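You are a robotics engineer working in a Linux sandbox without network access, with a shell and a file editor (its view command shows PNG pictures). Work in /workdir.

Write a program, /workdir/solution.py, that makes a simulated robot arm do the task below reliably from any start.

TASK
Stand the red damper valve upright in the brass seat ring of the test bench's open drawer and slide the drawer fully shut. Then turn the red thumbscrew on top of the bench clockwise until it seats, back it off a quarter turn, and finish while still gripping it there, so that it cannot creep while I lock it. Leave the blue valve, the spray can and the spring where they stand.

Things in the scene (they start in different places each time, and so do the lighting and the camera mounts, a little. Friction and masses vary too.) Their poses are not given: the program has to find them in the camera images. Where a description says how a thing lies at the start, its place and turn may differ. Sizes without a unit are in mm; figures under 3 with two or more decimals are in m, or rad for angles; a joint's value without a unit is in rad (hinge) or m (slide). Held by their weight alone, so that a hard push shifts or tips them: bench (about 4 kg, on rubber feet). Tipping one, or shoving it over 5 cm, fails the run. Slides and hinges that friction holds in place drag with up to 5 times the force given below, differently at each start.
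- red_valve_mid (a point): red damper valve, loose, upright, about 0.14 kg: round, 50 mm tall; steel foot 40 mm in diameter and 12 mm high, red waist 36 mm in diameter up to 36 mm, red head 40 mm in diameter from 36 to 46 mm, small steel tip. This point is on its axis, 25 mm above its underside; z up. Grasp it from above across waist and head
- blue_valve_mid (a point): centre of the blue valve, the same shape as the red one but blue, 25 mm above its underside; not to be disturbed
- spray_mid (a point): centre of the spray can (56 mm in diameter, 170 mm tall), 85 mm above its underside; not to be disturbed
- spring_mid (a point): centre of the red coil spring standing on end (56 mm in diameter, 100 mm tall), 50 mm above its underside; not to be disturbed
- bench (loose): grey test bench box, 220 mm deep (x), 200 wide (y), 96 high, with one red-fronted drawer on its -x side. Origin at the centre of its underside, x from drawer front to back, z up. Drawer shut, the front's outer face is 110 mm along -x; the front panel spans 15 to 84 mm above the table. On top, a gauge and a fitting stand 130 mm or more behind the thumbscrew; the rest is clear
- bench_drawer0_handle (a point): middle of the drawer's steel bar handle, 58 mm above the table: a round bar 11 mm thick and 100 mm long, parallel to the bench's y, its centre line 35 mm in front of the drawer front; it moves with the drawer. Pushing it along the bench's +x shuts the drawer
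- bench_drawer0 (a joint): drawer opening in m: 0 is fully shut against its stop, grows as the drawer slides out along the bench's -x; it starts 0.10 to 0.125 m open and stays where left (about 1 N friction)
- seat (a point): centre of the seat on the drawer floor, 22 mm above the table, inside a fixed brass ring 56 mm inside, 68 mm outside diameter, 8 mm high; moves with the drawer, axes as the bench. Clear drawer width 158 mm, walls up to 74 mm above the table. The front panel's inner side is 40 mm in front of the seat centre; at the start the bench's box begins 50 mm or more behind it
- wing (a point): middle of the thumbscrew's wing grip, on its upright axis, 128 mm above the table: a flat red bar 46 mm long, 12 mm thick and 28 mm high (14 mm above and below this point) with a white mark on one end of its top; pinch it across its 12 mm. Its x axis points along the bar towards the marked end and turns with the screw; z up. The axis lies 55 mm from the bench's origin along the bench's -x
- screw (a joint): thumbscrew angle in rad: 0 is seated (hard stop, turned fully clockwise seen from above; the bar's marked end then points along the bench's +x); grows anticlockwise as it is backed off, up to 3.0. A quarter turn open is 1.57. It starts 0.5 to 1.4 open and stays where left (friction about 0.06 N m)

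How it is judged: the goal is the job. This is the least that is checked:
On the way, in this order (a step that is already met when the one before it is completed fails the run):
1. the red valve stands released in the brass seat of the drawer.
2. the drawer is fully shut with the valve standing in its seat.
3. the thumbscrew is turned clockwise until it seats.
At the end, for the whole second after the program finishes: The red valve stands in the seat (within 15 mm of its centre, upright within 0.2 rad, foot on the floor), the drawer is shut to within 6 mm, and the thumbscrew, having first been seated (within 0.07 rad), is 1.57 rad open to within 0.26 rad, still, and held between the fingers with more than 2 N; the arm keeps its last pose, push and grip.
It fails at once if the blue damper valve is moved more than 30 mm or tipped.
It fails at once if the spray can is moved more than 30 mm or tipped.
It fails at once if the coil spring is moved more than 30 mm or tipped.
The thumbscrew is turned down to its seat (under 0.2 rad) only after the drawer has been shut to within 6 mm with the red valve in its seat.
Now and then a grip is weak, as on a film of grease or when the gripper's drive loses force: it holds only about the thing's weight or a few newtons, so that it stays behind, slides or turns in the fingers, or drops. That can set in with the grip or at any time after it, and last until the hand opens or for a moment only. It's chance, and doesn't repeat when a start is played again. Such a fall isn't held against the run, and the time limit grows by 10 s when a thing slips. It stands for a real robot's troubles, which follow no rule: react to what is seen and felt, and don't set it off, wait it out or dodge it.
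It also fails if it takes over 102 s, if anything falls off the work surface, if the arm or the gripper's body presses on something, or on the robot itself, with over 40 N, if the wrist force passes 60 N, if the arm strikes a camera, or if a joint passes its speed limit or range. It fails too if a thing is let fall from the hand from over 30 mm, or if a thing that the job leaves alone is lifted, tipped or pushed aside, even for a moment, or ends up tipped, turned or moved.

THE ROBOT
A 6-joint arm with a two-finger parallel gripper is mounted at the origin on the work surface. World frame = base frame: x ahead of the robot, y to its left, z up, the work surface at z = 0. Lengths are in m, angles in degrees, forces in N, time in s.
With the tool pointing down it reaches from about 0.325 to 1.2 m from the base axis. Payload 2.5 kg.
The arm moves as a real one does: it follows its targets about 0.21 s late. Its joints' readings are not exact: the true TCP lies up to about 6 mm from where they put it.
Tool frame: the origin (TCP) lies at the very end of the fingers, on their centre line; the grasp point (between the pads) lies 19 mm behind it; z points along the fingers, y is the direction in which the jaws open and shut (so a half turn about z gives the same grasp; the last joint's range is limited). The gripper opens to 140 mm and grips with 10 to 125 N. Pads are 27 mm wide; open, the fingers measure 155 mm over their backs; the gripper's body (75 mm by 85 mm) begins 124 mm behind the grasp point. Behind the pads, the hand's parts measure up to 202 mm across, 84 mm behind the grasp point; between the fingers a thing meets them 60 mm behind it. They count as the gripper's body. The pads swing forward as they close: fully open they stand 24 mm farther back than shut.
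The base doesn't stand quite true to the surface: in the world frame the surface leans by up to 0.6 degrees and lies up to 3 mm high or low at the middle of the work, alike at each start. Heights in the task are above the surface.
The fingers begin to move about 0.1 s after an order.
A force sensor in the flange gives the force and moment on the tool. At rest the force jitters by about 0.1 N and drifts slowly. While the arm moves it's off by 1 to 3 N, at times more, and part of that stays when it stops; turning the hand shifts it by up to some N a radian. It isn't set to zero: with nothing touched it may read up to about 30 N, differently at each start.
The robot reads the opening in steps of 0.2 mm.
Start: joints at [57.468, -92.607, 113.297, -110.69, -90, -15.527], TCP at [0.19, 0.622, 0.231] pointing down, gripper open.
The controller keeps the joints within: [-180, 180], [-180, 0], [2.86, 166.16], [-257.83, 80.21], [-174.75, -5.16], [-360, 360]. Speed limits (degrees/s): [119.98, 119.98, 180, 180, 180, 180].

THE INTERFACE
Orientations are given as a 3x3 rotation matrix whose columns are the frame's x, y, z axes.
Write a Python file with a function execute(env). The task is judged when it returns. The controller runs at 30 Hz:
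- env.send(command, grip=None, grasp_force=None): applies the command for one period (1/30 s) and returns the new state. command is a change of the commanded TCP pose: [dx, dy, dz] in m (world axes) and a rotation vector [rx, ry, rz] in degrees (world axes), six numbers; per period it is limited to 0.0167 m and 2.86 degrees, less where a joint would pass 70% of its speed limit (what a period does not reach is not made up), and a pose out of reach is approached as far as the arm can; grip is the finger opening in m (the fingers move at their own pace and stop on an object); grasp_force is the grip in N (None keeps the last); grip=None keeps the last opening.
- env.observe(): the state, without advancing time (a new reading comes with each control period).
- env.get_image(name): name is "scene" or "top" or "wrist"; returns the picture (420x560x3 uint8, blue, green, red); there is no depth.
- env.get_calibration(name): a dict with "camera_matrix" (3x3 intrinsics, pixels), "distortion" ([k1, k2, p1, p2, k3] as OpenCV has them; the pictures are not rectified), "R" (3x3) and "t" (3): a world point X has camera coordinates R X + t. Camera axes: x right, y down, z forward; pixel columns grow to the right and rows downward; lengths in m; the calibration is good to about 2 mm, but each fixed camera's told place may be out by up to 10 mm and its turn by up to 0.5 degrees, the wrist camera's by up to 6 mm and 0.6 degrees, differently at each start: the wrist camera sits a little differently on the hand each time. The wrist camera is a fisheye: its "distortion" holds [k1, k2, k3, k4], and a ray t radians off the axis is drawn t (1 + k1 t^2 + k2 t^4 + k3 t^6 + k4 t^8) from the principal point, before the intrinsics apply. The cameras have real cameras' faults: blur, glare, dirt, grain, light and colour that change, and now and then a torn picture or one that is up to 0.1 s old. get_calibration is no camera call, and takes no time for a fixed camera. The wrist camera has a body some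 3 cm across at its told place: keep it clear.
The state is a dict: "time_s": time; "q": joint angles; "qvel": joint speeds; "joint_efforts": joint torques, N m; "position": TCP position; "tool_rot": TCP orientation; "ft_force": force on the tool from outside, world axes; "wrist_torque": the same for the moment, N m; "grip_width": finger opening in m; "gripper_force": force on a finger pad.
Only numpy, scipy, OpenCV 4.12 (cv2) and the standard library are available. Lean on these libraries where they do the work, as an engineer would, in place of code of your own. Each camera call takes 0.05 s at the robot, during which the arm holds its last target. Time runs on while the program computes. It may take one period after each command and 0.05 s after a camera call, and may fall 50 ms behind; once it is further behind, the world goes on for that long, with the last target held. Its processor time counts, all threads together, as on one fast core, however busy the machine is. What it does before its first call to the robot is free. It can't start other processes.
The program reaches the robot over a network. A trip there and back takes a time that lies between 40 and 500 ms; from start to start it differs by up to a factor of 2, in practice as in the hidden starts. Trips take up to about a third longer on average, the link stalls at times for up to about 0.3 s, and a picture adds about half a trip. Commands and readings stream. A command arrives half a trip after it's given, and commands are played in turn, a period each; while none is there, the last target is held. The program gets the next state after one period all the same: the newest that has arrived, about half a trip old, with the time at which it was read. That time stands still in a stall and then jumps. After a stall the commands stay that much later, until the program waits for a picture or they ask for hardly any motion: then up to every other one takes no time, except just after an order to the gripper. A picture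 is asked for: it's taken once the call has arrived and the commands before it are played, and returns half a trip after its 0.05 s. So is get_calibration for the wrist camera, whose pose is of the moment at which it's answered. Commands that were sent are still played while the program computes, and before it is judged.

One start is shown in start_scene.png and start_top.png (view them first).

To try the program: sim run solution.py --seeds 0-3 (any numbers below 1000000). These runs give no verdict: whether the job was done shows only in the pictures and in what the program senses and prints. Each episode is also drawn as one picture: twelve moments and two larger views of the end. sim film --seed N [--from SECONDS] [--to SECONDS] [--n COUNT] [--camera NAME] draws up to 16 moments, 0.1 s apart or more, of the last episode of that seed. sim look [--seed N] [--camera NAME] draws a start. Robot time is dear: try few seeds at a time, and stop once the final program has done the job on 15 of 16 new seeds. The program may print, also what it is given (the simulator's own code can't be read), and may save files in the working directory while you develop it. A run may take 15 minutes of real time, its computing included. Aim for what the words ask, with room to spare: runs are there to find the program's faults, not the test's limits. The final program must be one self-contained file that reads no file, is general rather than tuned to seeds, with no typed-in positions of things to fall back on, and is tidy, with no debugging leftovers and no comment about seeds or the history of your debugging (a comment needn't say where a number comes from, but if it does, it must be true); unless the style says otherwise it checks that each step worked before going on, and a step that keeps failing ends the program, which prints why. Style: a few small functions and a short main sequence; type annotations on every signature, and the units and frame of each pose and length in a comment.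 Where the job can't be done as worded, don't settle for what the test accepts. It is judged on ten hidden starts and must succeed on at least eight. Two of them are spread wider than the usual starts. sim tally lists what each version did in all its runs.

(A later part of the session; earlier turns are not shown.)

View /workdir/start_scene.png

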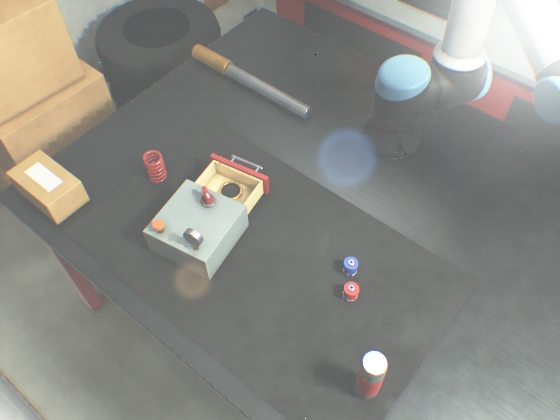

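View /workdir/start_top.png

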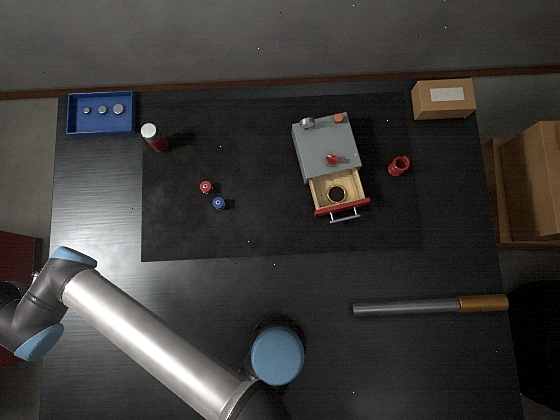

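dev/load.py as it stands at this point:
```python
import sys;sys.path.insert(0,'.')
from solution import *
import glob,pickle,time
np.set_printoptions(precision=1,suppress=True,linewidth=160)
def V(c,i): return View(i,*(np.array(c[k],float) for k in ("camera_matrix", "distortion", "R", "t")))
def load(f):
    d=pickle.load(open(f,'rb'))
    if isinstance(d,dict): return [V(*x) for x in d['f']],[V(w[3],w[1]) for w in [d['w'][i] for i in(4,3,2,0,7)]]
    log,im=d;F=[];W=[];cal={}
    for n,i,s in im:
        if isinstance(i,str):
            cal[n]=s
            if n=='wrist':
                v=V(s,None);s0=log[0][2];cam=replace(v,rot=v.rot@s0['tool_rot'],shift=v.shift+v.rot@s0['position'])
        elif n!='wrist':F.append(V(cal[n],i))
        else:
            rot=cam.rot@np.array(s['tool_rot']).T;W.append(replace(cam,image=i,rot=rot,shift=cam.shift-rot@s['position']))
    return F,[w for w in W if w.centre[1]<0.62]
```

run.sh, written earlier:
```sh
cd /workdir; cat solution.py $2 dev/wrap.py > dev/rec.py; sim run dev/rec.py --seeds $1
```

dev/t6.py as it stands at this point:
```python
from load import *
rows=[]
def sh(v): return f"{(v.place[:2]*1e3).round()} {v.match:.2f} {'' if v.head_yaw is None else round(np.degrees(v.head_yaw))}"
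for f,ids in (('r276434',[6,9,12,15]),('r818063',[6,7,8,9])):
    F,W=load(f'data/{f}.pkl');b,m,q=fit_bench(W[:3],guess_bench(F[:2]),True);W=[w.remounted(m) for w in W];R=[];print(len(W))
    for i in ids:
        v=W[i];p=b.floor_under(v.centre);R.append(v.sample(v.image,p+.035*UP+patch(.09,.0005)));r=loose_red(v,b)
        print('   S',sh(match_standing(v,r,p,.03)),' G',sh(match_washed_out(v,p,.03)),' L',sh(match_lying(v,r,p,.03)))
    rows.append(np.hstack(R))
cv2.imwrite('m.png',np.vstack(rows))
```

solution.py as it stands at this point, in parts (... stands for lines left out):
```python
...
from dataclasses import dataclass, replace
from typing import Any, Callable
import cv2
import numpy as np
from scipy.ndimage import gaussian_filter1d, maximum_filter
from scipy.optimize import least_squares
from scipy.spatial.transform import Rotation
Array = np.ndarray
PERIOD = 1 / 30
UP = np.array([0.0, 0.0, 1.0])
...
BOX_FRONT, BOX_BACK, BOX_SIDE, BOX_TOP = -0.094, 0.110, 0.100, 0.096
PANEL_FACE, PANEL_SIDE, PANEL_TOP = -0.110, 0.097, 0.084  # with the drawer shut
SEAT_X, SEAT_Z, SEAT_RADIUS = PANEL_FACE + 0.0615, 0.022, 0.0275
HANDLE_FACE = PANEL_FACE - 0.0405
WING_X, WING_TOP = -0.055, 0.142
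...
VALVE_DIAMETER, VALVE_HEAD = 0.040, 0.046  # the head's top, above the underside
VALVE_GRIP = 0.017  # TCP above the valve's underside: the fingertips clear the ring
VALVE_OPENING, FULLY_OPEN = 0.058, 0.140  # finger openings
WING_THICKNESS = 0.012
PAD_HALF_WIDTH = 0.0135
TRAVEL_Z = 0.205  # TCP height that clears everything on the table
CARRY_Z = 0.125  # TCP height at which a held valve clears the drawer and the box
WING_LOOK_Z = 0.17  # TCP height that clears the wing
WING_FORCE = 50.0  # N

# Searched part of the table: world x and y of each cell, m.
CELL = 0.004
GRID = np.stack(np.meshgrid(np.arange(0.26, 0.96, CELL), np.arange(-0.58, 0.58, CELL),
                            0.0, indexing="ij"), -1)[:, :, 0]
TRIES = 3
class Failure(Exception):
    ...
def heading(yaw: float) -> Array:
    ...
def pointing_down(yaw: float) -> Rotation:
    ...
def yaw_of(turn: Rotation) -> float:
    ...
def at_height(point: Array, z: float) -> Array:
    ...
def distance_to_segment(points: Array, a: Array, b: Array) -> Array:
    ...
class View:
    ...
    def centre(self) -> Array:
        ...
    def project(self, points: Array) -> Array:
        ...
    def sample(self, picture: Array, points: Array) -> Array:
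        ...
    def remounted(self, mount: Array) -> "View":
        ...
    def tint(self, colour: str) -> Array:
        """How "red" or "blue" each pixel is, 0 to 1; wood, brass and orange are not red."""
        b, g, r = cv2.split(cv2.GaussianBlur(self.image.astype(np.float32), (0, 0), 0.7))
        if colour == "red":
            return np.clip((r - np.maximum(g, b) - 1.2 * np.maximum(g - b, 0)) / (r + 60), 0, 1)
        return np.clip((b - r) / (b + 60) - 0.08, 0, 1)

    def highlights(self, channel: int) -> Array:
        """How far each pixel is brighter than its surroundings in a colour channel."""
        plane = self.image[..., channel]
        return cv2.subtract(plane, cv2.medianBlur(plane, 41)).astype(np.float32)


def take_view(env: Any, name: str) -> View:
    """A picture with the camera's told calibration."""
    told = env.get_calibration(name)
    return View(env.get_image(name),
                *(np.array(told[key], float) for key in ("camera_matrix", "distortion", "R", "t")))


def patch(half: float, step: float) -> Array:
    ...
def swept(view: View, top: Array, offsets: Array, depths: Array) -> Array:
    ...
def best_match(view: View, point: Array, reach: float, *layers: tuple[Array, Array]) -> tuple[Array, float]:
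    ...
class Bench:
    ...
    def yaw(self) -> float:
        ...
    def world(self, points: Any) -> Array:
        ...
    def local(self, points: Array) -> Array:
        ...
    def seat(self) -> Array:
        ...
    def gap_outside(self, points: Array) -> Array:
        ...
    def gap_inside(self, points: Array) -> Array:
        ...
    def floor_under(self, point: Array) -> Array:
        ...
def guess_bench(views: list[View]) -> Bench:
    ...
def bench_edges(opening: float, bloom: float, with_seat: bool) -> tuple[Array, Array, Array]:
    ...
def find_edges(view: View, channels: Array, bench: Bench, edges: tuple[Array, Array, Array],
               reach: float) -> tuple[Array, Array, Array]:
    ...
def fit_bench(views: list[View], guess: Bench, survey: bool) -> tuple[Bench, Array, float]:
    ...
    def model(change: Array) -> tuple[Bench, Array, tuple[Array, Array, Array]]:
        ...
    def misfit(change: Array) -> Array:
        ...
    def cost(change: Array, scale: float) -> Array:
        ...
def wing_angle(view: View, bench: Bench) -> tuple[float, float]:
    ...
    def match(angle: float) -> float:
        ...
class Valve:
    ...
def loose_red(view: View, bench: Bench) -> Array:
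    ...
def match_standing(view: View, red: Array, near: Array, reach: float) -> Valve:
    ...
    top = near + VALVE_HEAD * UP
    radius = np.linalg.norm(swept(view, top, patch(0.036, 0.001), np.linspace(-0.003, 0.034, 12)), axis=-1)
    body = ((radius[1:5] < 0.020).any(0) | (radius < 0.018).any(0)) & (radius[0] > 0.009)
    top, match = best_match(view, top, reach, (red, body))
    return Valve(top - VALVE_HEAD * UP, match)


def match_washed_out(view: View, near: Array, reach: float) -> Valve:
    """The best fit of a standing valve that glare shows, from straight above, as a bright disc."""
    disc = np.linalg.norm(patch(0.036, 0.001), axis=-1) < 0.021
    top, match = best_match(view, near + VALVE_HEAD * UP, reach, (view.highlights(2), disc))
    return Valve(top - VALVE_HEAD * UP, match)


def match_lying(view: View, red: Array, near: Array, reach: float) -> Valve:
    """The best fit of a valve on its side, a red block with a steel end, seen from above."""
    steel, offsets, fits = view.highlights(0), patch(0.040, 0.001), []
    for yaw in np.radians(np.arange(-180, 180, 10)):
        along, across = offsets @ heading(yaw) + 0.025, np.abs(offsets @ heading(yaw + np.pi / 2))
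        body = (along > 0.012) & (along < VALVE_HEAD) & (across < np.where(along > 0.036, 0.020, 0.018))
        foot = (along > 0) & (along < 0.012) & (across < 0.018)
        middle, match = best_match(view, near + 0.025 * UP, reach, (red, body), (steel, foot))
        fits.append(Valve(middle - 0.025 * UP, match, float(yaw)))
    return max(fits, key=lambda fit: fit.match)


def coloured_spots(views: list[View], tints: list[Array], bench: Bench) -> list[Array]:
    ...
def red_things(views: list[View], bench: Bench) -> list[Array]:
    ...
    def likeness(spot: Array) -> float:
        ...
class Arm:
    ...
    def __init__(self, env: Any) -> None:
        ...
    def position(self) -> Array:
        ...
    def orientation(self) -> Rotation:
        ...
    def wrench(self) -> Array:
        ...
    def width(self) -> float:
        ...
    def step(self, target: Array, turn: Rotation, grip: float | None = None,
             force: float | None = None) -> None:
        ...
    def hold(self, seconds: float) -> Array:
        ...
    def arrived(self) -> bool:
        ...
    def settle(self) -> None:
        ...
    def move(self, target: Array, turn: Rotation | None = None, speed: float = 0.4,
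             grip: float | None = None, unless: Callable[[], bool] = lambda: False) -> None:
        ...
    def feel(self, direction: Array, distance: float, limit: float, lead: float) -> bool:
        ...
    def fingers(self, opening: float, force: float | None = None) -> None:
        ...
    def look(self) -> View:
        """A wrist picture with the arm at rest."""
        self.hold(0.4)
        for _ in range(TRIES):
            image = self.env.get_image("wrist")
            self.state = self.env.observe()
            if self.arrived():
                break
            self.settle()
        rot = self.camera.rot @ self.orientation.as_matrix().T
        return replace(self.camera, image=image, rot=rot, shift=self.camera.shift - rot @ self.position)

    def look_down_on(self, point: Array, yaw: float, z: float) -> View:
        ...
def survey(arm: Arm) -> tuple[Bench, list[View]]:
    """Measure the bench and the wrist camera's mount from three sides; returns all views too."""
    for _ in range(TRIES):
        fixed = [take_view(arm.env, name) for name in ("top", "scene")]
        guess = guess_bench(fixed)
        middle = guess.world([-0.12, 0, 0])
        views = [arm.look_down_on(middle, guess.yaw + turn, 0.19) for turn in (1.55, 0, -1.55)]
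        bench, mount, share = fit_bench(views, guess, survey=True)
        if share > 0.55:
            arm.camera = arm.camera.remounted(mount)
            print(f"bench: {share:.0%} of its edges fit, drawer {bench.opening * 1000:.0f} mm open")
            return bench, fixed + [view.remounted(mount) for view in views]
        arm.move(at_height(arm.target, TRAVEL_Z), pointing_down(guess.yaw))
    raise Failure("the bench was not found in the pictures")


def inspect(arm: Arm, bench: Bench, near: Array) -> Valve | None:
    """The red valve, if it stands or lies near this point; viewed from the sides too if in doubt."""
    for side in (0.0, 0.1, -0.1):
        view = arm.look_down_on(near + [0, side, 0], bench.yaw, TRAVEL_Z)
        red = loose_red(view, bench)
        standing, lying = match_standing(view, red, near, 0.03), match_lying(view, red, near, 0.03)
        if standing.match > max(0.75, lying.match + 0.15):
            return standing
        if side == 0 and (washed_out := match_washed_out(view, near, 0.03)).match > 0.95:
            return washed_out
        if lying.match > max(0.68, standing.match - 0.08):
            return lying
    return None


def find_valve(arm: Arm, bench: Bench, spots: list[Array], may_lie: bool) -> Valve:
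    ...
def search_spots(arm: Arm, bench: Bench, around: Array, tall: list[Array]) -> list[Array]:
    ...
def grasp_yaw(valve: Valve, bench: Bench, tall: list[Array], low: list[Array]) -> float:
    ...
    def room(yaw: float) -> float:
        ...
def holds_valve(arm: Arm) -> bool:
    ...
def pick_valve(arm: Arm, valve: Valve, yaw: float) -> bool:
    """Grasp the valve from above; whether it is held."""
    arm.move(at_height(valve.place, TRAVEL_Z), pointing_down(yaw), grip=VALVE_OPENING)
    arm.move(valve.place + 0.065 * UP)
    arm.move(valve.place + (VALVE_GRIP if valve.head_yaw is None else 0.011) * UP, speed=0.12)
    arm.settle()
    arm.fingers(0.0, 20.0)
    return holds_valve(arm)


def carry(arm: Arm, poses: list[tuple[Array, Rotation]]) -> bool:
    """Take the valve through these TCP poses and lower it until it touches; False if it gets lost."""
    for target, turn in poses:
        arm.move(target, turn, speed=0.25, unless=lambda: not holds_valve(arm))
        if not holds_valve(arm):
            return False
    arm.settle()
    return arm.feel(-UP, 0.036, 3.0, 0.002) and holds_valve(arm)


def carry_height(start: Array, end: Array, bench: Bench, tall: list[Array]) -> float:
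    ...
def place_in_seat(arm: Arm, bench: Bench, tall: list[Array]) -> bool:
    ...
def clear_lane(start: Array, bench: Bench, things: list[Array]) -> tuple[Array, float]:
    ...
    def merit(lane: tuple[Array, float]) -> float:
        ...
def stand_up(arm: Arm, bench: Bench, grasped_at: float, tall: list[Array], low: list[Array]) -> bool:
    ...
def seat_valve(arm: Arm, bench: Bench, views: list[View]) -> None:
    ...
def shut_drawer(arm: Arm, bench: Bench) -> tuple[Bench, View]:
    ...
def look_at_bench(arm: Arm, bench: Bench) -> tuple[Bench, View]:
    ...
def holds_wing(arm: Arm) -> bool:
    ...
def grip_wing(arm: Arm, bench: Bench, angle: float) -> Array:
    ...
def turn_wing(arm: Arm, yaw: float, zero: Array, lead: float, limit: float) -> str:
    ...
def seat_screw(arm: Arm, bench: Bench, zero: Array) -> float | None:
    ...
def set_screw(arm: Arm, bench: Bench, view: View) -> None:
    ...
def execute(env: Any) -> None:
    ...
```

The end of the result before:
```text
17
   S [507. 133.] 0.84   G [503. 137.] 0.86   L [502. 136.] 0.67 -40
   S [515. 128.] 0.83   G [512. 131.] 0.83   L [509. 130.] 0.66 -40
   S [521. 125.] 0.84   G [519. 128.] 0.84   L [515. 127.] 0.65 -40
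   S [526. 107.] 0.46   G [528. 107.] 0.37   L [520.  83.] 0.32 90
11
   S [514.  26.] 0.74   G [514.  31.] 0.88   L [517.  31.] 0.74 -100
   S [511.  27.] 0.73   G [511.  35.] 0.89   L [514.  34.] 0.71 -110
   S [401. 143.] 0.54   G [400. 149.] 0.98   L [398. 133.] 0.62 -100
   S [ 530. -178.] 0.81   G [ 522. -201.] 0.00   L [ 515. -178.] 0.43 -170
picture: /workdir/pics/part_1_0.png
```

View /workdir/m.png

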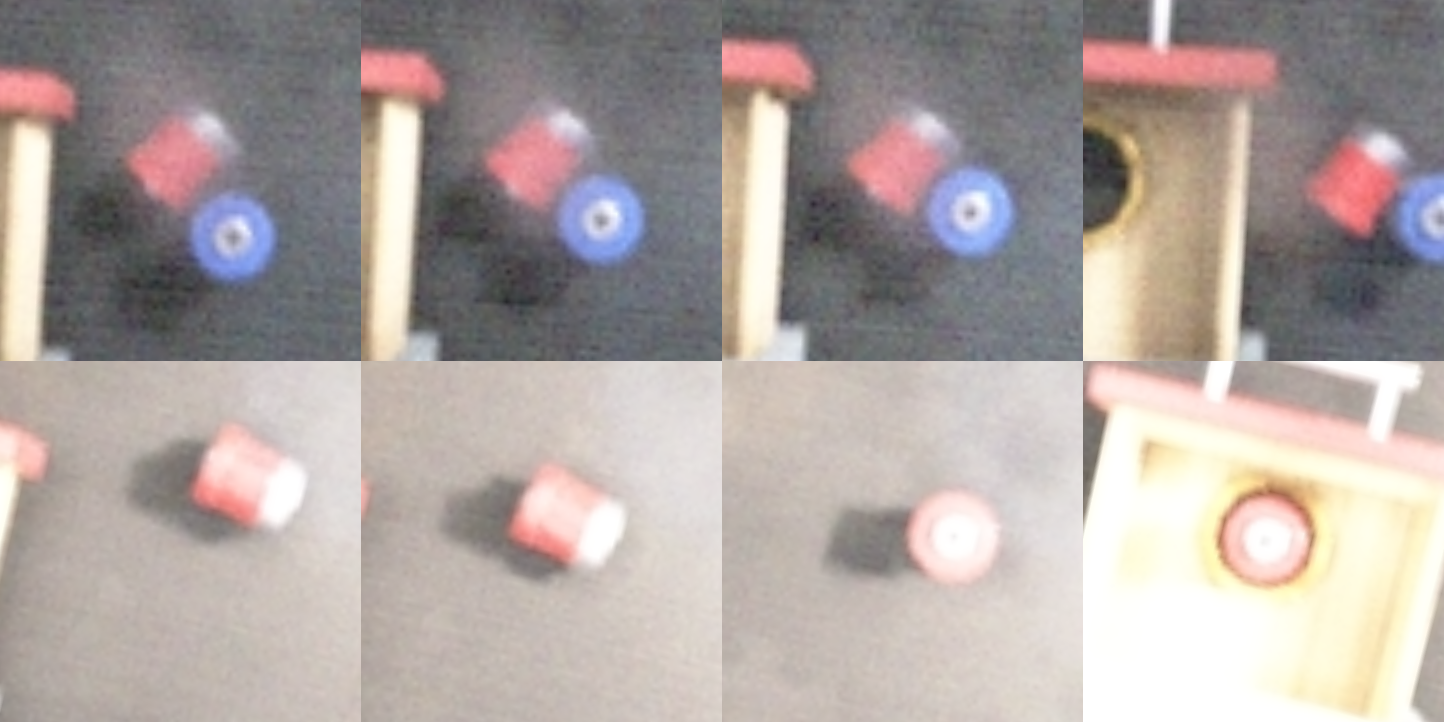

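```bash
cd /workdir; python3 - <<'E'
s=open('/workdir/solution.py').read()
a=s.index("    def highlights");b=s.index("def take_view")
s=s[:a]+'''
def highlights(plane: Array) -> Array:
    """How far each pixel of a one-channel picture is brighter than its surroundings."""
    return cv2.subtract(plane, cv2.medianBlur(plane, 41)).astype(np.float32)


'''+s[b:]
s=s.replace("view.highlights(2)","highlights(view.image[..., 2])").replace("view.highlights(0)","highlights(view.image.min(axis=2))")
s=s.replace('''def match_washed_out''','''def tip_share(view: View, red: Array, valve: Valve) -> float:
    """The red at the middle of the valve's top as a share of that around it: low if the tip is there."""
    offsets = patch(0.018, 0.001)
    seen, radius = view.sample(red, valve.place + VALVE_HEAD * UP + offsets), np.linalg.norm(offsets, axis=-1)
    return float(seen[radius < 0.006].mean() / (seen[(radius > 0.012) & (radius < 0.018)].mean() + 1e-6))


def match_washed_out''')
open('/workdir/solution.py','w').write(s)
E
cat > dev/t6.py <<'E'
from load import *
def sh(v): return f"{(v.place[:2]*1e3).round()} {v.match:.2f} {'' if v.head_yaw is None else round(np.degrees(v.head_yaw))}"
for f,p,ids in (('r276434',0,[6,9,12]),('r818063',0,[6,7,8,9]),('r273355',[.534,.006,0],[4,5,6,7,8]),('r273355',None,[9,10,11]),('r195941',[.504,-.028,0],[4,5,6,7,8]),('r220319',[.493,.102,0],[4,5,6,7,8]),('r220319',[.417,.351,0],[3]),('r47083',None,[4]),('r692816',None,[4]),('r207115',[.363,.37,0],[3]),('r983699',[.55,.24,0],[3,4,5]),('r541107',[.55,.24,0],[3]),('r220319',None,[5])):
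    F,W=load(f'data/{f}.pkl');b,m,q=fit_bench(W[:3],guess_bench(F[:2]),True);W=[w.remounted(m) for w in W];print(f)
    for i in ids:
        v=W[i];P=b.seat if p is None else b.floor_under(v.centre if p==0 else np.array(p));r=loose_red(v,b);s=match_standing(v,r,P,.03)
        print('   S',sh(s),'tip',round(tip_share(v,r,s),2),' G',sh(match_washed_out(v,P,.03)),' L',sh(match_lying(v,r,P,.03)))
E
python3 dev/t6.py
```

View /workdir/pics/part_1_0.png

```text
r276434
   S [507. 133.] 0.84  tip 1.21  G [503. 137.] 0.86   L [502. 137.] 0.78 -50
   S [515. 128.] 0.83  tip 1.23  G [512. 131.] 0.83   L [509. 130.] 0.74 -40
   S [521. 125.] 0.84  tip 1.21  G [519. 128.] 0.84   L [515. 127.] 0.74 -40
r818063
   S [514.  26.] 0.74  tip 0.74  G [514.  31.] 0.88   L [517.  31.] 0.74 -100
   S [511.  27.] 0.73  tip 0.56  G [511.  35.] 0.89   L [514.  34.] 0.71 -110
   S [401. 143.] 0.54  tip 0.27  G [400. 149.] 0.98   L [398. 133.] 0.62 -100
   S [ 530. -178.] 0.81  tip 0.02  G [ 522. -201.] 0.00   L [ 515. -178.] 0.43 -170
r273355
   S [534.  12.] 0.72  tip 0.4  G [533.  21.] 0.89   L [535.  16.] 0.69 -100
   S [534.   8.] 0.78  tip 0.59  G [533.  14.] 0.91   L [535.  16.] 0.76 -100
   S [534.   9.] 0.77  tip 0.52  G [533.  16.] 0.90   L [535.  16.] 0.74 -100
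   S [534.  12.] 0.72  tip 0.41  G [533.  21.] 0.90   L [534.  14.] 0.69 -100
   S [534.   2.] 0.78  tip 0.38  G [534.   6.] 0.84   L [536.  15.] 0.63 -100
r273355
   S [ 523. -186.] 0.51  tip 0.22  G [ 501. -163.] 0.03   L [ 524. -197.] 0.50 60
   S [ 530. -177.] 0.84  tip 0.98  G [ 530. -210.] 0.00   L [ 523. -175.] 0.83 -30
   S [ 532. -168.] 0.73  tip 1.08  G [ 542. -208.] 0.00   L [ 526. -172.] 0.86 -20
r195941
   S [500. -28.] 0.97  tip 0.16  G [475.  -4.] 0.65   L [501. -24.] 0.67 -100
   S [502. -28.] 0.96  tip 0.11  G [476.  -0.] 0.68   L [503. -19.] 0.61 -100
   S [501. -28.] 0.97  tip 0.12  G [477.  -2.] 0.70   L [502. -23.] 0.66 -100
   S [500. -31.] 0.84  tip 0.24  G [480.   2.] 0.70   L [501. -27.] 0.67 -100
   S [503. -27.] 0.92  tip 0.02  G [476.   2.] 0.70   L [504. -15.] 0.52 -100
r220319
   S [492. 103.] 0.83  tip 1.05  G [490. 112.] 0.85   L [492. 110.] 0.83 -80
   S [494. 101.] 0.84  tip 1.01  G [492. 110.] 0.85   L [494. 108.] 0.80 -80
   S [494. 102.] 0.81  tip 1.18  G [492. 107.] 0.88   L [493. 109.] 0.89 -80
   S [493. 101.] 0.81  tip 1.21  G [492. 108.] 0.82   L [491. 108.] 0.83 -90
   S [493.  98.] 0.81  tip 1.27  G [492. 112.] 0.89   L [493. 104.] 0.81 -80
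r220319
   S [417. 352.] 0.95  tip 0.25  G [416. 352.] 0.97   L [424. 345.] 0.59 -40
r47083
   S [526. -17.] 0.92  tip 0.4  G [523. -16.] 0.72   L [507. -18.] 0.57 -170
r692816
   S [ 507. -126.] 0.94  tip 0.02  G [ 507. -124.] 0.57   L [ 530. -130.] 0.42 170
r207115
   S [363. 370.] 0.91  tip 0.18  G [363. 371.] 0.99   L [360. 359.] 0.61 -100
r983699
   S [551. 239.] 0.57  tip 0.12  G [549. 245.] 0.98   L [552. 228.] 0.60 -80
   S [551. 240.] 0.68  tip 0.09  G [549. 248.] 0.94   L [552. 222.] 0.56 -80
   S [550. 234.] 0.55  tip 0.1  G [548. 241.] 0.93   L [551. 232.] 0.67 -80
r541107
   S [555. 238.] 0.52  tip 0.13  G [549. 243.] 0.97   L [560. 234.] 0.62 -50
r220319
   S [497.  -9.] 0.38  tip 0.02  G [535. -41.] 0.46   L [554.  -8.] 0.41 -130
```

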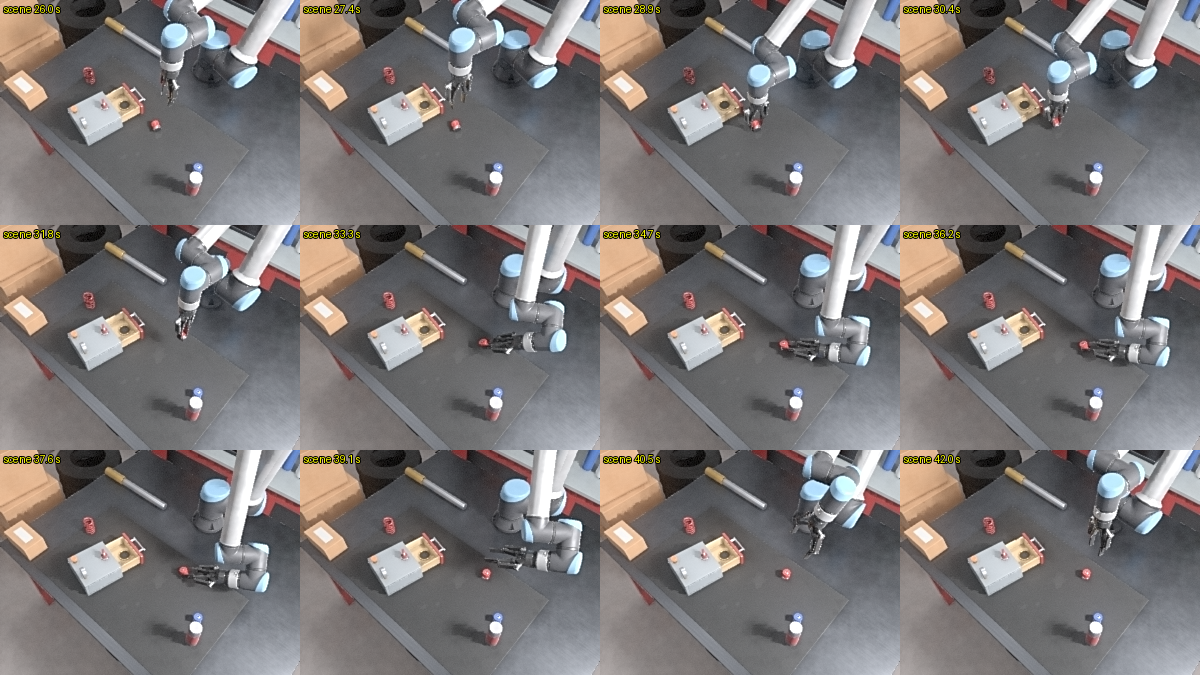

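```bash
cd /workdir; python3 - <<'E'
s=open('/workdir/solution.py').read()
s=s.replace('''        if standing.match > max(0.75, lying.match + 0.15):
''','''        shows_tip = tip_share(view, red, standing) < 0.7
        if shows_tip and standing.match > max(0.68, lying.match + 0.16):
''').replace("if lying.match > max(0.68, standing.match - 0.08):","if lying.match > 0.68 and (not shows_tip or lying.match > standing.match - 0.08):")
s=s.replace('''    arm.fingers(0.0, 20.0)
    return holds_valve(arm)
''','''    for _ in range(TRIES):
        arm.fingers(0.0, VALVE_FORCE)
        if not holds_valve(arm) or arm.state["gripper_force"] > 0.5 * VALVE_FORCE:
            break
        print("valve: the grip is weak, gripping anew")
        arm.fingers(VALVE_OPENING)
    return holds_valve(arm)
''').replace("WING_FORCE = 50.0  # N","VALVE_FORCE, WING_FORCE = 20.0, 50.0  # grips, N")
s=s.replace("arm.move(target, turn, speed=0.25, unless","arm.move(target, turn, speed=0.2, unless")
open('/workdir/solution.py','w').write(s)
E
cat solution.py; bash dev/run.sh 100-105
```

```text
"""Seat the red valve in the drawer, shut the drawer, seat the thumbscrew and back it off.

Lengths are in m, angles in rad, forces in N, moments in N m and times in s. Points and
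directions are in the world (robot base) frame unless a comment names another frame.
"""
from dataclasses import dataclass, replace
from typing import Any, Callable

import cv2
import numpy as np
from scipy.ndimage import gaussian_filter1d, maximum_filter
from scipy.optimize import least_squares
from scipy.spatial.transform import Rotation

Array = np.ndarray
PERIOD = 1 / 30
UP = np.array([0.0, 0.0, 1.0])

# Bench frame, m: origin under the box's centre, x from the drawer to the back, z up.
BOX_FRONT, BOX_BACK, BOX_SIDE, BOX_TOP = -0.094, 0.110, 0.100, 0.096
PANEL_FACE, PANEL_SIDE, PANEL_TOP = -0.110, 0.097, 0.084  # with the drawer shut
SEAT_X, SEAT_Z, SEAT_RADIUS = PANEL_FACE + 0.0615, 0.022, 0.0275
HANDLE_FACE = PANEL_FACE - 0.0405
WING_X, WING_TOP = -0.055, 0.142

# Valve and hand, m.
VALVE_DIAMETER, VALVE_HEAD = 0.040, 0.046  # the head's top, above the underside
VALVE_GRIP = 0.017  # TCP above the valve's underside: the fingertips clear the ring
VALVE_OPENING, FULLY_OPEN = 0.058, 0.140  # finger openings
WING_THICKNESS = 0.012
PAD_HALF_WIDTH = 0.0135
TRAVEL_Z = 0.205  # TCP height that clears everything on the table
CARRY_Z = 0.125  # TCP height at which a held valve clears the drawer and the box
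WING_LOOK_Z = 0.17  # TCP height that clears the wing
VALVE_FORCE, WING_FORCE = 20.0, 50.0  # grips, N

# Searched part of the table: world x and y of each cell, m.
CELL = 0.004
GRID = np.stack(np.meshgrid(np.arange(0.26, 0.96, CELL), np.arange(-0.58, 0.58, CELL),
                            0.0, indexing="ij"), -1)[:, :, 0]
TRIES = 3


class Failure(Exception):
    """A step that could not be done; the message says why."""


def heading(yaw: float) -> Array:
    """Horizontal unit vector at this angle from world x."""
    return np.array([np.cos(yaw), np.sin(yaw), 0.0])


def pointing_down(yaw: float) -> Rotation:
    """Tool orientation with the fingers down and tool x (the camera's side) along yaw."""
    return Rotation.from_euler("xz", [np.pi, yaw])


def yaw_of(turn: Rotation) -> float:
    """Direction of tool x about world z, from -pi/2 to 3 pi/2."""
    x, y, _ = turn.apply([1, 0, 0])
    return float(np.arctan2(-x, y) + np.pi / 2)


def at_height(point: Array, z: float) -> Array:
    """The point with its world z replaced."""
    return np.array([point[0], point[1], z])


def distance_to_segment(points: Array, a: Array, b: Array) -> Array:
    """Horizontal distance, m, from each point to the segment a-b."""
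    rel, span = points[..., :2] - a[:2], (b - a)[:2]
    share = np.clip(rel @ span / (span @ span + 1e-12), 0, 1)
    return np.linalg.norm(rel - share[..., None] * span, axis=-1)


# ---------------------------------------------------------------- pictures

@dataclass
class View:
    """A picture and its camera: a world point X (m) has camera coordinates rot X + shift."""
    image: Array
    matrix: Array
    distortion: Array
    rot: Array
    shift: Array

    @property
    def centre(self) -> Array:
        """The camera's place in the world, m."""
        return -self.rot.T @ self.shift

    def project(self, points: Array) -> Array:
        """Pixels (..., 2) of world points (..., 3)."""
        local = points.reshape(-1, 3) @ self.rot.T + self.shift
        if len(self.distortion) == 4:
            pixels = cv2.fisheye.distortPoints((local[:, :2] / local[:, 2:])[None],
                                               self.matrix, self.distortion)
        elif self.distortion.any():
            pixels = cv2.projectPoints(local, np.zeros(3), np.zeros(3), self.matrix,
                                       self.distortion)[0]
        else:
            pixels = (local / local[:, 2:]) @ self.matrix[:2].T
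        return pixels.reshape(points.shape[:-1] + (2,))

    def sample(self, picture: Array, points: Array) -> Array:
        """A picture's values at a (rows, columns, 3) array of world points."""
        return cv2.remap(picture, self.project(points).astype(np.float32), None, cv2.INTER_LINEAR)

    def remounted(self, mount: Array) -> "View":
        """The view with its camera shifted (m) and turned (rotation vector), in camera axes."""
        turn = cv2.Rodrigues(mount[3:])[0]
        return replace(self, rot=turn @ self.rot, shift=turn @ self.shift + mount[:3])

    def tint(self, colour: str) -> Array:
        """How "red" or "blue" each pixel is, 0 to 1; wood, brass and orange are not red."""
        b, g, r = cv2.split(cv2.GaussianBlur(self.image.astype(np.float32), (0, 0), 0.7))
        if colour == "red":
            return np.clip((r - np.maximum(g, b) - 1.2 * np.maximum(g - b, 0)) / (r + 60), 0, 1)
        return np.clip((b - r) / (b + 60) - 0.08, 0, 1)


def highlights(plane: Array) -> Array:
    """How far each pixel of a one-channel picture is brighter than its surroundings."""
    return cv2.subtract(plane, cv2.medianBlur(plane, 41)).astype(np.float32)


def take_view(env: Any, name: str) -> View:
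    """A picture with the camera's told calibration."""
    told = env.get_calibration(name)
    return View(env.get_image(name),
                *(np.array(told[key], float) for key in ("camera_matrix", "distortion", "R", "t")))


def patch(half: float, step: float) -> Array:
    """Square horizontal grid (n, n, 3) of offsets out to +-half, m; rows run along x."""
    ticks = np.arange(-round(half / step), round(half / step) + 1) * step
    return np.stack(np.meshgrid(ticks, ticks, 0.0, indexing="ij"), -1)[:, :, 0]


def swept(view: View, top: Array, offsets: Array, depths: Array) -> Array:
    """Where the rays through top + offsets pass at these depths (m) below, as offsets from top."""
    slope = (top - view.centre) / (view.centre[2] - top[2]) * [1, 1, 0]
    return offsets + depths[:, None, None, None] * slope


def best_match(view: View, point: Array, reach: float, *layers: tuple[Array, Array]) -> tuple[Array, float]:
    """Where within reach (m) of point some shapes best fit their pictures, and how well (0 to 1).

    Each layer is a picture and a shape: a horizontal mask with 1 mm cells, centred on the point.
    """
    blur = 1.1 * np.linalg.norm(point - view.centre) / view.matrix[0, 0] / 0.001
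    around = point + patch(len(layers[0][1]) // 2 * 0.001 + reach, 0.001)
    score = np.mean([cv2.matchTemplate(view.sample(picture, around),
                                       cv2.GaussianBlur(shape.astype(np.float32), (0, 0), blur),
                                       cv2.TM_CCOEFF_NORMED) for picture, shape in layers], axis=0)
    cell = np.unravel_index(score.argmax(), score.shape)
    return point + patch(reach, 0.001)[cell], float(score[cell])


# ---------------------------------------------------------------- the bench

@dataclass
class Bench:
    """The bench's origin (world, m), its yaw and lean about world x and y, the opening (m)."""
    origin: Array
    angles: Array
    opening: float

    @property
    def yaw(self) -> float:
        return float(self.angles[0])

    def world(self, points: Any) -> Array:
        """Bench-frame points in the world frame, m."""
        return np.asarray(points) @ Rotation.from_euler("zxy", self.angles).as_matrix().T + self.origin

    def local(self, points: Array) -> Array:
        """World points in the bench frame, m."""
        return (points - self.origin) @ Rotation.from_euler("zxy", self.angles).as_matrix()

    @property
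    def seat(self) -> Array:
        """Centre of the seat on the drawer floor, world, m."""
        return self.world([SEAT_X - self.opening, 0, SEAT_Z])

    def gap_outside(self, points: Array) -> Array:
        """How far (m) world points lie outside the outline of box, drawer and handle."""
        x, y, _ = np.moveaxis(self.local(points), -1, 0)
        body = np.max([PANEL_FACE - self.opening - x, x - BOX_BACK, np.abs(y) - BOX_SIDE], axis=0)
        handle = np.max([HANDLE_FACE - self.opening - x, x, np.abs(y) - 0.05], axis=0)
        return np.minimum(body, handle)

    def gap_inside(self, points: Array) -> Array:
        """How far (m) world points lie inside the walls of the drawer's pulled-out part."""
        x, y, _ = np.moveaxis(self.local(points), -1, 0)
        return np.min([x - (SEAT_X - self.opening - 0.040), BOX_FRONT - x, 0.079 - np.abs(y)], axis=0)

    def floor_under(self, point: Array) -> Array:
        """The point (world, m) brought onto the table or the drawer's floor."""
        return self.world(at_height(self.local(point), SEAT_Z if self.gap_inside(point) > 0 else 0.0))


def guess_bench(views: list[View]) -> Bench:
    """Rough bench pose from the drawer's long red front, with the drawer taken as half way."""
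    red = sum(np.sqrt(v.sample(v.tint("red"), GRID + 0.075 * UP)) for v in views)
    offsets, best = patch(0.12, CELL), (-np.inf, GRID[0, 0], 0.0)
    for yaw in np.radians(np.arange(-60, 61, 3)):
        along, across = np.abs(offsets @ heading(yaw)), np.abs(offsets @ heading(yaw + np.pi / 2))
        bar = (along < 0.008) & (across < 0.09)
        around = (along < 0.03) & (across < 0.11) & ~bar
        score = cv2.filter2D(red, -1, (bar / bar.sum() - around / around.sum()).astype(np.float32))
        cell = np.unravel_index(score.argmax(), score.shape)
        if score[cell] > best[0]:
            best = (score[cell], GRID[cell], yaw)
    _, panel, yaw = best
    opening = 0.112
    return Bench(panel + (opening - PANEL_FACE - 0.008) * heading(yaw), np.array([yaw, 0, 0]), opening)


def bench_edges(opening: float, bloom: float, with_seat: bool) -> tuple[Array, Array, Array]:
    """Edge points (bench frame, m), the direction in which the picture falls, and its channel.

    The channels are brightness, red and wood. Bloom (m) is how much too large the box looks.
    """
    face, front, back = PANEL_FACE - opening, BOX_FRONT - bloom, BOX_BACK + bloom
    lines = [((back, -0.09, BOX_TOP), (back, 0.04, BOX_TOP), (1, 0, 0), 0, 12),
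             ((front, -0.07, BOX_TOP), (front, 0.07, BOX_TOP), (1, 0, 0), 2, 12),
             ((face, -0.085, PANEL_TOP), (face, 0.085, PANEL_TOP), (-1, 0, 0), 1, 16)]
    for sign in (-1, 1):
        side, end = sign * (BOX_SIDE + bloom), sign * PANEL_SIDE
        lines += [((-0.085, side, BOX_TOP), (0.095, side, BOX_TOP), (0, sign, 0), 0, 16),
                  ((face + 0.005, end, PANEL_TOP), (face + 0.011, end, PANEL_TOP), (0, sign, 0), 1, 2)]
    parts = [(np.linspace(a, b, n), np.tile(fall, (n, 1)), np.full(n, channel))
             for a, b, fall, channel, n in lines]
    if with_seat:
        spokes = np.array([heading(a) for a in np.linspace(0, 2 * np.pi, 24, endpoint=False)])
        parts.append((SEAT_RADIUS * spokes + [SEAT_X - opening, 0, SEAT_Z + 0.004], -spokes, np.full(24, 0)))
    points, falls, channels = (np.concatenate(part) for part in zip(*parts))
    return points, falls, channels


def find_edges(view: View, channels: Array, bench: Bench, edges: tuple[Array, Array, Array],
               reach: float) -> tuple[Array, Array, Array]:
    """Each edge's pixel within reach (m) of the model, its normal, and whether it was seen."""
    points, falls, channel = edges
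    steps, index = np.arange(-reach, reach + 1e-6, 0.0005), np.arange(len(points))
    lines = bench.world(points[:, None] + falls[:, None] * steps[:, None])
    slope = -gaussian_filter1d(view.sample(channels, lines)[index, :, channel], 2, order=1, mode="nearest")
    peak, pixels = slope.argmax(1), view.project(lines)
    normal = pixels[:, -1] - pixels[:, 0]
    column, row = pixels[index, peak].T
    behind_hand = (row > 262) | ((row > 212) & ((column < 226) | (column > 312)))
    seen = (slope[index, peak] > 0.6) & (peak > 1) & (peak < len(steps) - 2) & ~behind_hand
    return pixels[index, peak], normal / np.linalg.norm(normal, axis=1)[:, None], seen


def fit_bench(views: list[View], guess: Bench, survey: bool) -> tuple[Bench, Array, float]:
    """Fit the bench's edges in wrist views; returns it, a mount correction and the share that fit.

    A survey also uses the empty seat, and frees the height, the lean and the camera's mount.
    """
    loose = 1.0 if survey else 0.01
    prior = np.r_[guess.origin, guess.angles, guess.opening, np.zeros(7)]
    spread = np.r_[0.05, 0.05, 0.004 * loose, 0.2, [0.006 * loose] * 2, 0.05,
                   [0.003 * loose] * 3, [0.005 * loose] * 3, 0.001]
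    channels = []
    for view in views:
        b, g, r = cv2.split(cv2.GaussianBlur(view.image.astype(np.float32), (0, 0), 0.7))
        channels.append(cv2.merge([(b + g + r) / 3, r - g, r - b]))

    def model(change: Array) -> tuple[Bench, Array, tuple[Array, Array, Array]]:
        p = prior + change * spread
        return Bench(p[:3], p[3:6], p[6]), p[7:13], bench_edges(p[6], p[13], survey)

    def misfit(change: Array) -> Array:
        bench, mount, edges = model(change)
        points = bench.world(edges[0])
        return np.concatenate([((view.remounted(mount).project(points) - pixel) * normal).sum(1)[seen]
                               for view, (pixel, normal, seen) in zip(views, found)])

    def cost(change: Array, scale: float) -> Array:
        error = misfit(change)
        return np.r_[2 * scale * np.sign(error) * np.sqrt(np.log1p((error / scale) ** 2)), change]

    change = np.zeros(len(prior))
    for reach in (0.025, 0.012, 0.005, 0.004) if survey else (0.012, 0.005, 0.004):
        bench, mount, edges = model(change)
        found = [find_edges(view.remounted(mount), picture, bench, edges, reach)
                 for view, picture in zip(views, channels)]
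        change = least_squares(cost, change, args=(100 * reach,), max_nfev=10).x
    bench, mount, edges = model(change)
    return bench, mount, float((np.abs(misfit(change)) < 1).sum() / (len(views) * len(edges[0])))


def wing_angle(view: View, bench: Bench) -> tuple[float, float]:
    """The thumbscrew's angle and how well (0 to 1) the marked bar on its red hub matches there."""
    top, red = bench.world([WING_X, 0, WING_TOP]), view.tint("red")
    rays = swept(view, top, patch(0.032, 0.001), np.linspace(0, 0.029, 5))
    hub = np.linalg.norm(rays[-1], axis=-1) < 0.0155

    def match(angle: float) -> float:
        along, across = rays @ heading(bench.yaw + angle), np.abs(rays @ heading(bench.yaw + angle + np.pi / 2))
        bar = ((np.abs(along) < 0.023) & (across < 0.006)).any(0)
        mark = (along[0] > 0.006) & (along[0] < 0.023) & (across[0] < 0.0045)
        return best_match(view, top, 0.002, (red, (bar | hub) & ~mark))[1]

    angle = max(np.radians(np.arange(2, 172, 2)), key=match)
    return float(angle), match(angle)


# ---------------------------------------------------------------- things on the table

@dataclass
class Valve:
    """A sighting of the red valve."""
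    place: Array  # the floor under its middle, world, m
    match: float
    head_yaw: float | None = None  # where its head points if it lies on its side
< truncated lines 319-546 >
                  f"match {valve.match:.2f}")
            return valve
    raise Failure("the red valve was not found")


def search_spots(arm: Arm, bench: Bench, around: Array, tall: list[Array]) -> list[Array]:
    """Red spots near a point (world, m), other than the tall things known to be there."""
    views = [arm.look_down_on(around + [0, side, 0], bench.yaw, TRAVEL_Z) for side in (0.05, -0.05)]
    spots = red_things(views + [take_view(arm.env, "scene")], bench)
    return [spot for spot in spots if np.linalg.norm((spot - around)[:2]) < 0.3
            and all(np.linalg.norm(spot - thing) > 0.05 for thing in tall)]


def grasp_yaw(valve: Valve, bench: Bench, tall: list[Array], low: list[Array]) -> float:
    """The tool yaw for a grasp that leaves most room around the pads and the knuckles above them."""
    def room(yaw: float) -> float:
        jaw = heading(yaw + np.pi / 2)
        pads = np.array([valve.place + x * PAD_HALF_WIDTH * heading(yaw) + y * (VALVE_OPENING / 2 + 0.008) * jaw
                         for x in (-1, 1) for y in (-1, 1)])
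        knuckles = valve.place + np.outer([-0.075, 0.075], jaw)
        gaps = [distance_to_segment(p, *knuckles) - 0.045 for p in tall + [bench.world([WING_X, 0, 0])]]
        gaps += [distance_to_segment(p, valve.place - 0.037 * jaw, valve.place + 0.037 * jaw) - 0.032 for p in low]
        if bench.gap_inside(valve.place) > 0:
            return min(*gaps, *bench.gap_inside(pads))
        return min(*gaps, *bench.gap_outside(pads) + 0.005, *bench.gap_outside(knuckles) + 0.005, 0.04)

    yaws = bench.yaw + np.radians(np.arange(-90, 91, 10)) if valve.head_yaw is None else [valve.head_yaw]
    yaw = max(yaws, key=lambda yaw: room(yaw) - 0.004 * abs(yaw - bench.yaw))
    if room(yaw) < -0.002:
        raise Failure("there is no room for the fingers around the red valve")
    return yaw


def holds_valve(arm: Arm) -> bool:
    return abs(arm.width - VALVE_DIAMETER) < 0.007


def pick_valve(arm: Arm, valve: Valve, yaw: float) -> bool:
    """Grasp the valve from above; whether it is held."""
    arm.move(at_height(valve.place, TRAVEL_Z), pointing_down(yaw), grip=VALVE_OPENING)
    arm.move(valve.place + 0.065 * UP)
    arm.move(valve.place + (VALVE_GRIP if valve.head_yaw is None else 0.011) * UP, speed=0.12)
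    arm.settle()
    for _ in range(TRIES):
        arm.fingers(0.0, VALVE_FORCE)
        if not holds_valve(arm) or arm.state["gripper_force"] > 0.5 * VALVE_FORCE:
            break
        print("valve: the grip is weak, gripping anew")
        arm.fingers(VALVE_OPENING)
    return holds_valve(arm)


def carry(arm: Arm, poses: list[tuple[Array, Rotation]]) -> bool:
    """Take the valve through these TCP poses and lower it until it touches; False if it gets lost."""
    for target, turn in poses:
        arm.move(target, turn, speed=0.2, unless=lambda: not holds_valve(arm))
        if not holds_valve(arm):
            return False
    arm.settle()
    return arm.feel(-UP, 0.036, 3.0, 0.002) and holds_valve(arm)


def carry_height(start: Array, end: Array, bench: Bench, tall: list[Array]) -> float:
    """The TCP height (m) for carrying the valve in a straight line."""
    things = tall + [bench.world([x, 0, 0]) for x in (WING_X, 0.04)]
    return TRAVEL_Z if any(distance_to_segment(p, start, end) < 0.075 for p in things) else CARRY_Z


def place_in_seat(arm: Arm, bench: Bench, tall: list[Array]) -> bool:
    """Stand the held valve in the seat, still holding it; False if it gets lost."""
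    z, turn = carry_height(arm.target, bench.seat, bench, tall), pointing_down(bench.yaw)
    return carry(arm, [(at_height(arm.target, z), arm.turn), (at_height(bench.seat, z), turn),
                       (bench.seat + (VALVE_GRIP + 0.028) * UP, turn)])


def clear_lane(start: Array, bench: Bench, things: list[Array]) -> tuple[Array, float]:
    """A free spot on the table near start, and a tool yaw with free table behind it to lean over."""
    def merit(lane: tuple[Array, float]) -> float:
        line = lane[0] - np.outer(np.linspace(-0.03, 0.42, 16), heading(lane[1]))
        gaps = [np.linalg.norm(line - p, axis=1).min() - 0.03 for p in things]
        return min(*gaps, bench.gap_outside(line).min(), 0.13) - 0.05 * np.linalg.norm(lane[0] - start)

    spots = [radius * heading(bearing) for radius in (0.42, 0.5, 0.58) for bearing in np.arange(-0.7, 0.71, 0.1)]
    spot, yaw = max(((p, np.arctan2(p[1], p[0]) + side) for p in spots for side in (-np.pi / 2, np.pi / 2)), key=merit)
    return bench.floor_under(spot), yaw


def stand_up(arm: Arm, bench: Bench, grasped_at: float, tall: list[Array], low: list[Array]) -> bool:
    """Set the valve, held on its side at tool yaw grasped_at, down nearly upright on free table."""
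    spot, yaw = clear_lane(arm.target, bench, tall + low)
    leaning = Rotation.from_rotvec(-np.radians(68) * heading(yaw + np.pi / 2)) * pointing_down(yaw)
    z = carry_height(arm.target, spot, bench, tall)
    return carry(arm, [(at_height(arm.target, z), arm.turn),
                       (at_height(spot, z), pointing_down((grasped_at + yaw) / 2)),
                       (spot + 0.07 * UP, pointing_down(yaw)), (spot + 0.042 * UP, leaning)])


def seat_valve(arm: Arm, bench: Bench, views: list[View]) -> None:
    """Stand the red valve in the seat, finding it anew if it slips, until it is seen there."""
    reds = red_things(views, bench)
    valve = find_valve(arm, bench, reds, may_lie=False)
    tall = [spot for spot in reds if np.linalg.norm(spot - valve.place) > 0.045]
    low = coloured_spots(views, [view.tint("blue") for view in views], bench)
    for _ in range(TRIES + 1):
        yaw, upright = grasp_yaw(valve, bench, tall, low), valve.head_yaw is None
        set_down = pick_valve(arm, valve, yaw) and (place_in_seat(arm, bench, tall) if upright
                                                    else stand_up(arm, bench, yaw, tall, low))
        left_at = bench.floor_under(arm.position)
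        arm.fingers(VALVE_OPENING)
        arm.move(at_height(arm.target, TRAVEL_Z))
        arm.step(arm.target, arm.turn, grip=FULLY_OPEN)
        if not set_down:
            print("valve: slipped from the fingers")
        valve = find_valve(arm, bench, [left_at] if set_down else search_spots(arm, bench, left_at, tall), may_lie=True)
        if valve.head_yaw is None and np.linalg.norm(valve.place - bench.seat) < 0.010:
            return
    raise Failure("the red valve could not be stood in its seat")


def shut_drawer(arm: Arm, bench: Bench) -> tuple[Bench, View]:
    """Push the handle with the shut fingers; returns the bench as seen afterwards, and that view."""
    for _ in range(TRIES):
        forward = heading(bench.yaw)
        shut = bench.world([HANDLE_FACE - PAD_HALF_WIDTH, 0, 0.044])  # TCP with the drawer at its stop
        start = shut - (bench.opening + 0.015) * forward
        arm.move(at_height(start, arm.target[2]), pointing_down(bench.yaw), grip=0.0)
        arm.move(start, speed=0.25)
        arm.move(shut - 0.005 * forward, speed=0.08)
        arm.settle()
        stopped = arm.feel(forward, 0.014, 7.0, 0.0012)
        arm.move(arm.target - 0.015 * forward)
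        arm.move(at_height(arm.target, WING_LOOK_Z))
        bench, view = look_at_bench(arm, replace(bench, opening=0.0))
        print(f"drawer: stop {'felt' if stopped else 'not felt'}, seen {bench.opening * 1000:.1f} mm open")
        if stopped and bench.opening < 0.004:
            return bench, view
    raise Failure("the drawer could not be shut")


def look_at_bench(arm: Arm, bench: Bench) -> tuple[Bench, View]:
    """Measure the bench anew from above the thumbscrew, in case it has shifted."""
    arm.step(arm.target, arm.turn, grip=FULLY_OPEN)
    for back in (0.02, 0.04, 0.0):
        view = arm.look_down_on(bench.world([WING_X - back, 0, 0]), bench.yaw, WING_LOOK_Z)
        seen, _, share = fit_bench([view], bench, survey=False)
        if share > 0.6:
            return seen, view
    raise Failure("the bench could not be measured again")


def holds_wing(arm: Arm) -> bool:
    """Whether the pads press firmly on the wing and lie flat on it, so that it turns with them."""
    return 0.005 < arm.width < WING_THICKNESS + 0.001 and arm.state["gripper_force"] > 0.3 * WING_FORCE


def grip_wing(arm: Arm, bench: Bench, angle: float) -> Array:
    """Pinch the wing, which is angle open; returns the wrench read just before touching it."""
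    grip = bench.world([WING_X, 0, WING_TOP - 0.021])
    arm.move(at_height(grip, WING_LOOK_Z), pointing_down(bench.yaw + angle), grip=0.045)
    arm.move(grip, speed=0.12)
    arm.settle()
    zero = arm.hold(0.2)
    arm.fingers(0.0, WING_FORCE)
    return zero


def turn_wing(arm: Arm, yaw: float, zero: Array, lead: float, limit: float) -> str:
    """Turn the held wing towards a tool yaw; returns "arrived", "stopped" or "slipped".

    It counts as stopped once the opposing moment has grown by limit (N m). The command keeps
    within lead (rad) of the reported yaw, and the hand gives way to forces over the zero wrench.
    """
    sense, first = np.sign(yaw - yaw_of(arm.turn)), arm.wrench[5]
    for _ in range(300):
        commanded, reported = yaw_of(arm.turn), yaw_of(arm.orientation)
        if not holds_wing(arm):
            return "slipped"
        if sense * (first - arm.wrench[5]) > limit:
            return "stopped"
        if sense * (yaw - reported) < 0.02:
            return "arrived"
        room = min(lead - sense * (commanded - reported), sense * (yaw - commanded))
        force = (arm.wrench - zero)[:3]
        give = 0.00012 * PERIOD * (force - np.clip(force, -2, 2))
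        arm.step(arm.target + give, pointing_down(commanded + sense * np.clip(room, 0, lead / 10)))
    raise Failure("the thumbscrew does not turn")


def seat_screw(arm: Arm, bench: Bench, zero: Array) -> float | None:
    """Turn the held wing clockwise to its stop; returns the tool yaw there, or None if not felt."""
    if yaw_of(arm.turn) > bench.yaw + 0.1 and turn_wing(arm, bench.yaw + 0.07, zero, 0.2, 1.3) != "arrived":
        return None
    stopped = turn_wing(arm, bench.yaw - 0.15, zero, 0.022, 0.4) == "stopped"
    yaw = yaw_of(arm.orientation)
    print(f"screw: stop {'felt' if stopped else 'not felt'} at {yaw - bench.yaw:+.3f} rad from the bench's x axis")
    return yaw if stopped and yaw < bench.yaw + 0.03 else None


def set_screw(arm: Arm, bench: Bench, view: View) -> None:
    """Seat the thumbscrew, back it off a quarter turn and keep hold; grips anew if it slips."""
    seated = None  # tool yaw at the screw's stop
    for _ in range(TRIES + 1):
        angle, match = wing_angle(view, bench)
        print(f"screw: seen {angle:.2f} rad open, match {match:.2f}")
        zero = grip_wing(arm, bench, angle)
        if seated is None:
            seated = seat_screw(arm, bench, zero)
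        if seated is not None and turn_wing(arm, seated + np.pi / 2, zero, 0.2, 2.5) == "arrived":
            arm.hold(0.3)
            if holds_wing(arm):
                print(f"screw: held {yaw_of(arm.orientation) - seated:.2f} rad open "
                      f"with {arm.state['gripper_force']:.0f} N")
                return
        print("screw: gripping it anew")
        arm.fingers(0.06)
        arm.move(at_height(arm.target, WING_LOOK_Z))
        bench, view = look_at_bench(arm, bench)
    raise Failure("the thumbscrew could not be seated and backed off")


def execute(env: Any) -> None:
    """Do the job, or print why it had to be given up."""
    arm = Arm(env)
    try:
        bench, views = survey(arm)
        seat_valve(arm, bench, views)
        bench, view = shut_drawer(arm, bench)
        set_screw(arm, bench, view)
    except Failure as reason:
        print(f"Stopped: {reason}.")
seed 100: ran (25.87 s, 1.57 s of it while the program computed)
  peaks (forces smoothed over 0.04 s; joint_speed as a share of its limit): {'wrist_N': 2.35, 'joint_speed': 0.51}
  printed:
    [9.7] bench: 86% of its edges fit, drawer 124 mm open
    [24.5] Stopped: the red valve was not found.
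    /workdir/data/r146377.pkl
seed 101: ran (55.07 s, 0.82 s of it while the program computed)
  peaks (forces smoothed over 0.04 s; joint_speed as a share of its limit): {'wrist_N': 20.42, 'joint_speed': 0.46}
  printed:
    [10.6] bench: 88% of its edges fit, drawer 106 mm open
    [13.6] valve: stands 547 mm from the seat's centre, match 0.93
    [30.9] valve: stands 2 mm from the seat's centre, match 0.98
    [40.2] drawer: stop felt, seen -0.8 mm open
    [40.3] screw: seen 1.33 rad open, match 0.96
    [49.3] screw: stop felt at -0.022 rad from the bench's x axis
    [53.6] screw: held 1.57 rad open with 51 N
    /workdir/data/r676999.pkl
seed 102: ran (29.4 s, 1.73 s of it while the program computed)
  peaks (forces smoothed over 0.04 s; joint_speed as a share of its limit): {'wrist_N': 2.49, 'joint_speed': 0.47}
  printed:
    [10.2] bench: 89% of its edges fit, drawer 116 mm open
    [28.0] Stopped: the red valve was not found.
    /workdir/data/r288313.pkl
seed 103: ran (49.95 s, 0.83 s of it while the program computed)
  peaks (forces smoothed over 0.04 s; joint_speed as a share of its limit): {'wrist_N': 23.85, 'joint_speed': 0.47}
  printed:
    [10.4] bench: 86% of its edges fit, drawer 120 mm open
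    [13.0] valve: stands 309 mm from the seat's centre, match 0.94
    [28.0] valve: stands 1 mm from the seat's centre, match 0.96
    [37.5] drawer: stop felt, seen -1.3 mm open
    [37.5] screw: seen 0.56 rad open, match 0.98
    [43.6] screw: stop felt at -0.025 rad from the bench's x axis
    [48.5] screw: held 1.57 rad open with 51 N
    /workdir/data/r818003.pkl
seed 104: ran (30.92 s, 1.77 s of it while the program computed)
  peaks (forces smoothed over 0.04 s; joint_speed as a share of its limit): {'wrist_N': 2.34, 'joint_speed': 0.46}
  printed:
    [10.6] bench: 87% of its edges fit, drawer 108 mm open
    [29.5] Stopped: the red valve was not found.
    /workdir/data/r938547.pkl
seed 105: ran (49.01 s, 0.82 s of it while the program computed)
  peaks (forces smoothed over 0.04 s; joint_speed as a share of its limit): {'wrist_N': 22.69, 'joint_speed': 0.46}
  printed:
    [9.6] bench: 81% of its edges fit, drawer 108 mm open
    [12.2] valve: stands 282 mm from the seat's centre, match 0.79
    [27.6] valve: stands 1 mm from the seat's centre, match 0.95
    [36.8] drawer: stop felt, seen -0.5 mm open
    [36.9] screw: seen 0.77 rad open, match 0.95
    [43.8] screw: stop felt at -0.030 rad from the bench's x axis
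    [47.6] screw: held 1.57 rad open with 50 N
    /workdir/data/r340629.pkl
seed 100 drawn, picture: /workdir/pics/film_24_100.png
seed 101 drawn, picture: /workdir/pics/film_24_101.png
seed 102 drawn, picture: /workdir/pics/film_24_102.png
seed 103 drawn, picture: /workdir/pics/film_24_103.png
seed 104 drawn, picture: /workdir/pics/film_24_104.png
seed 105 drawn, picture: /workdir/pics/film_24_105.png
6 run
```

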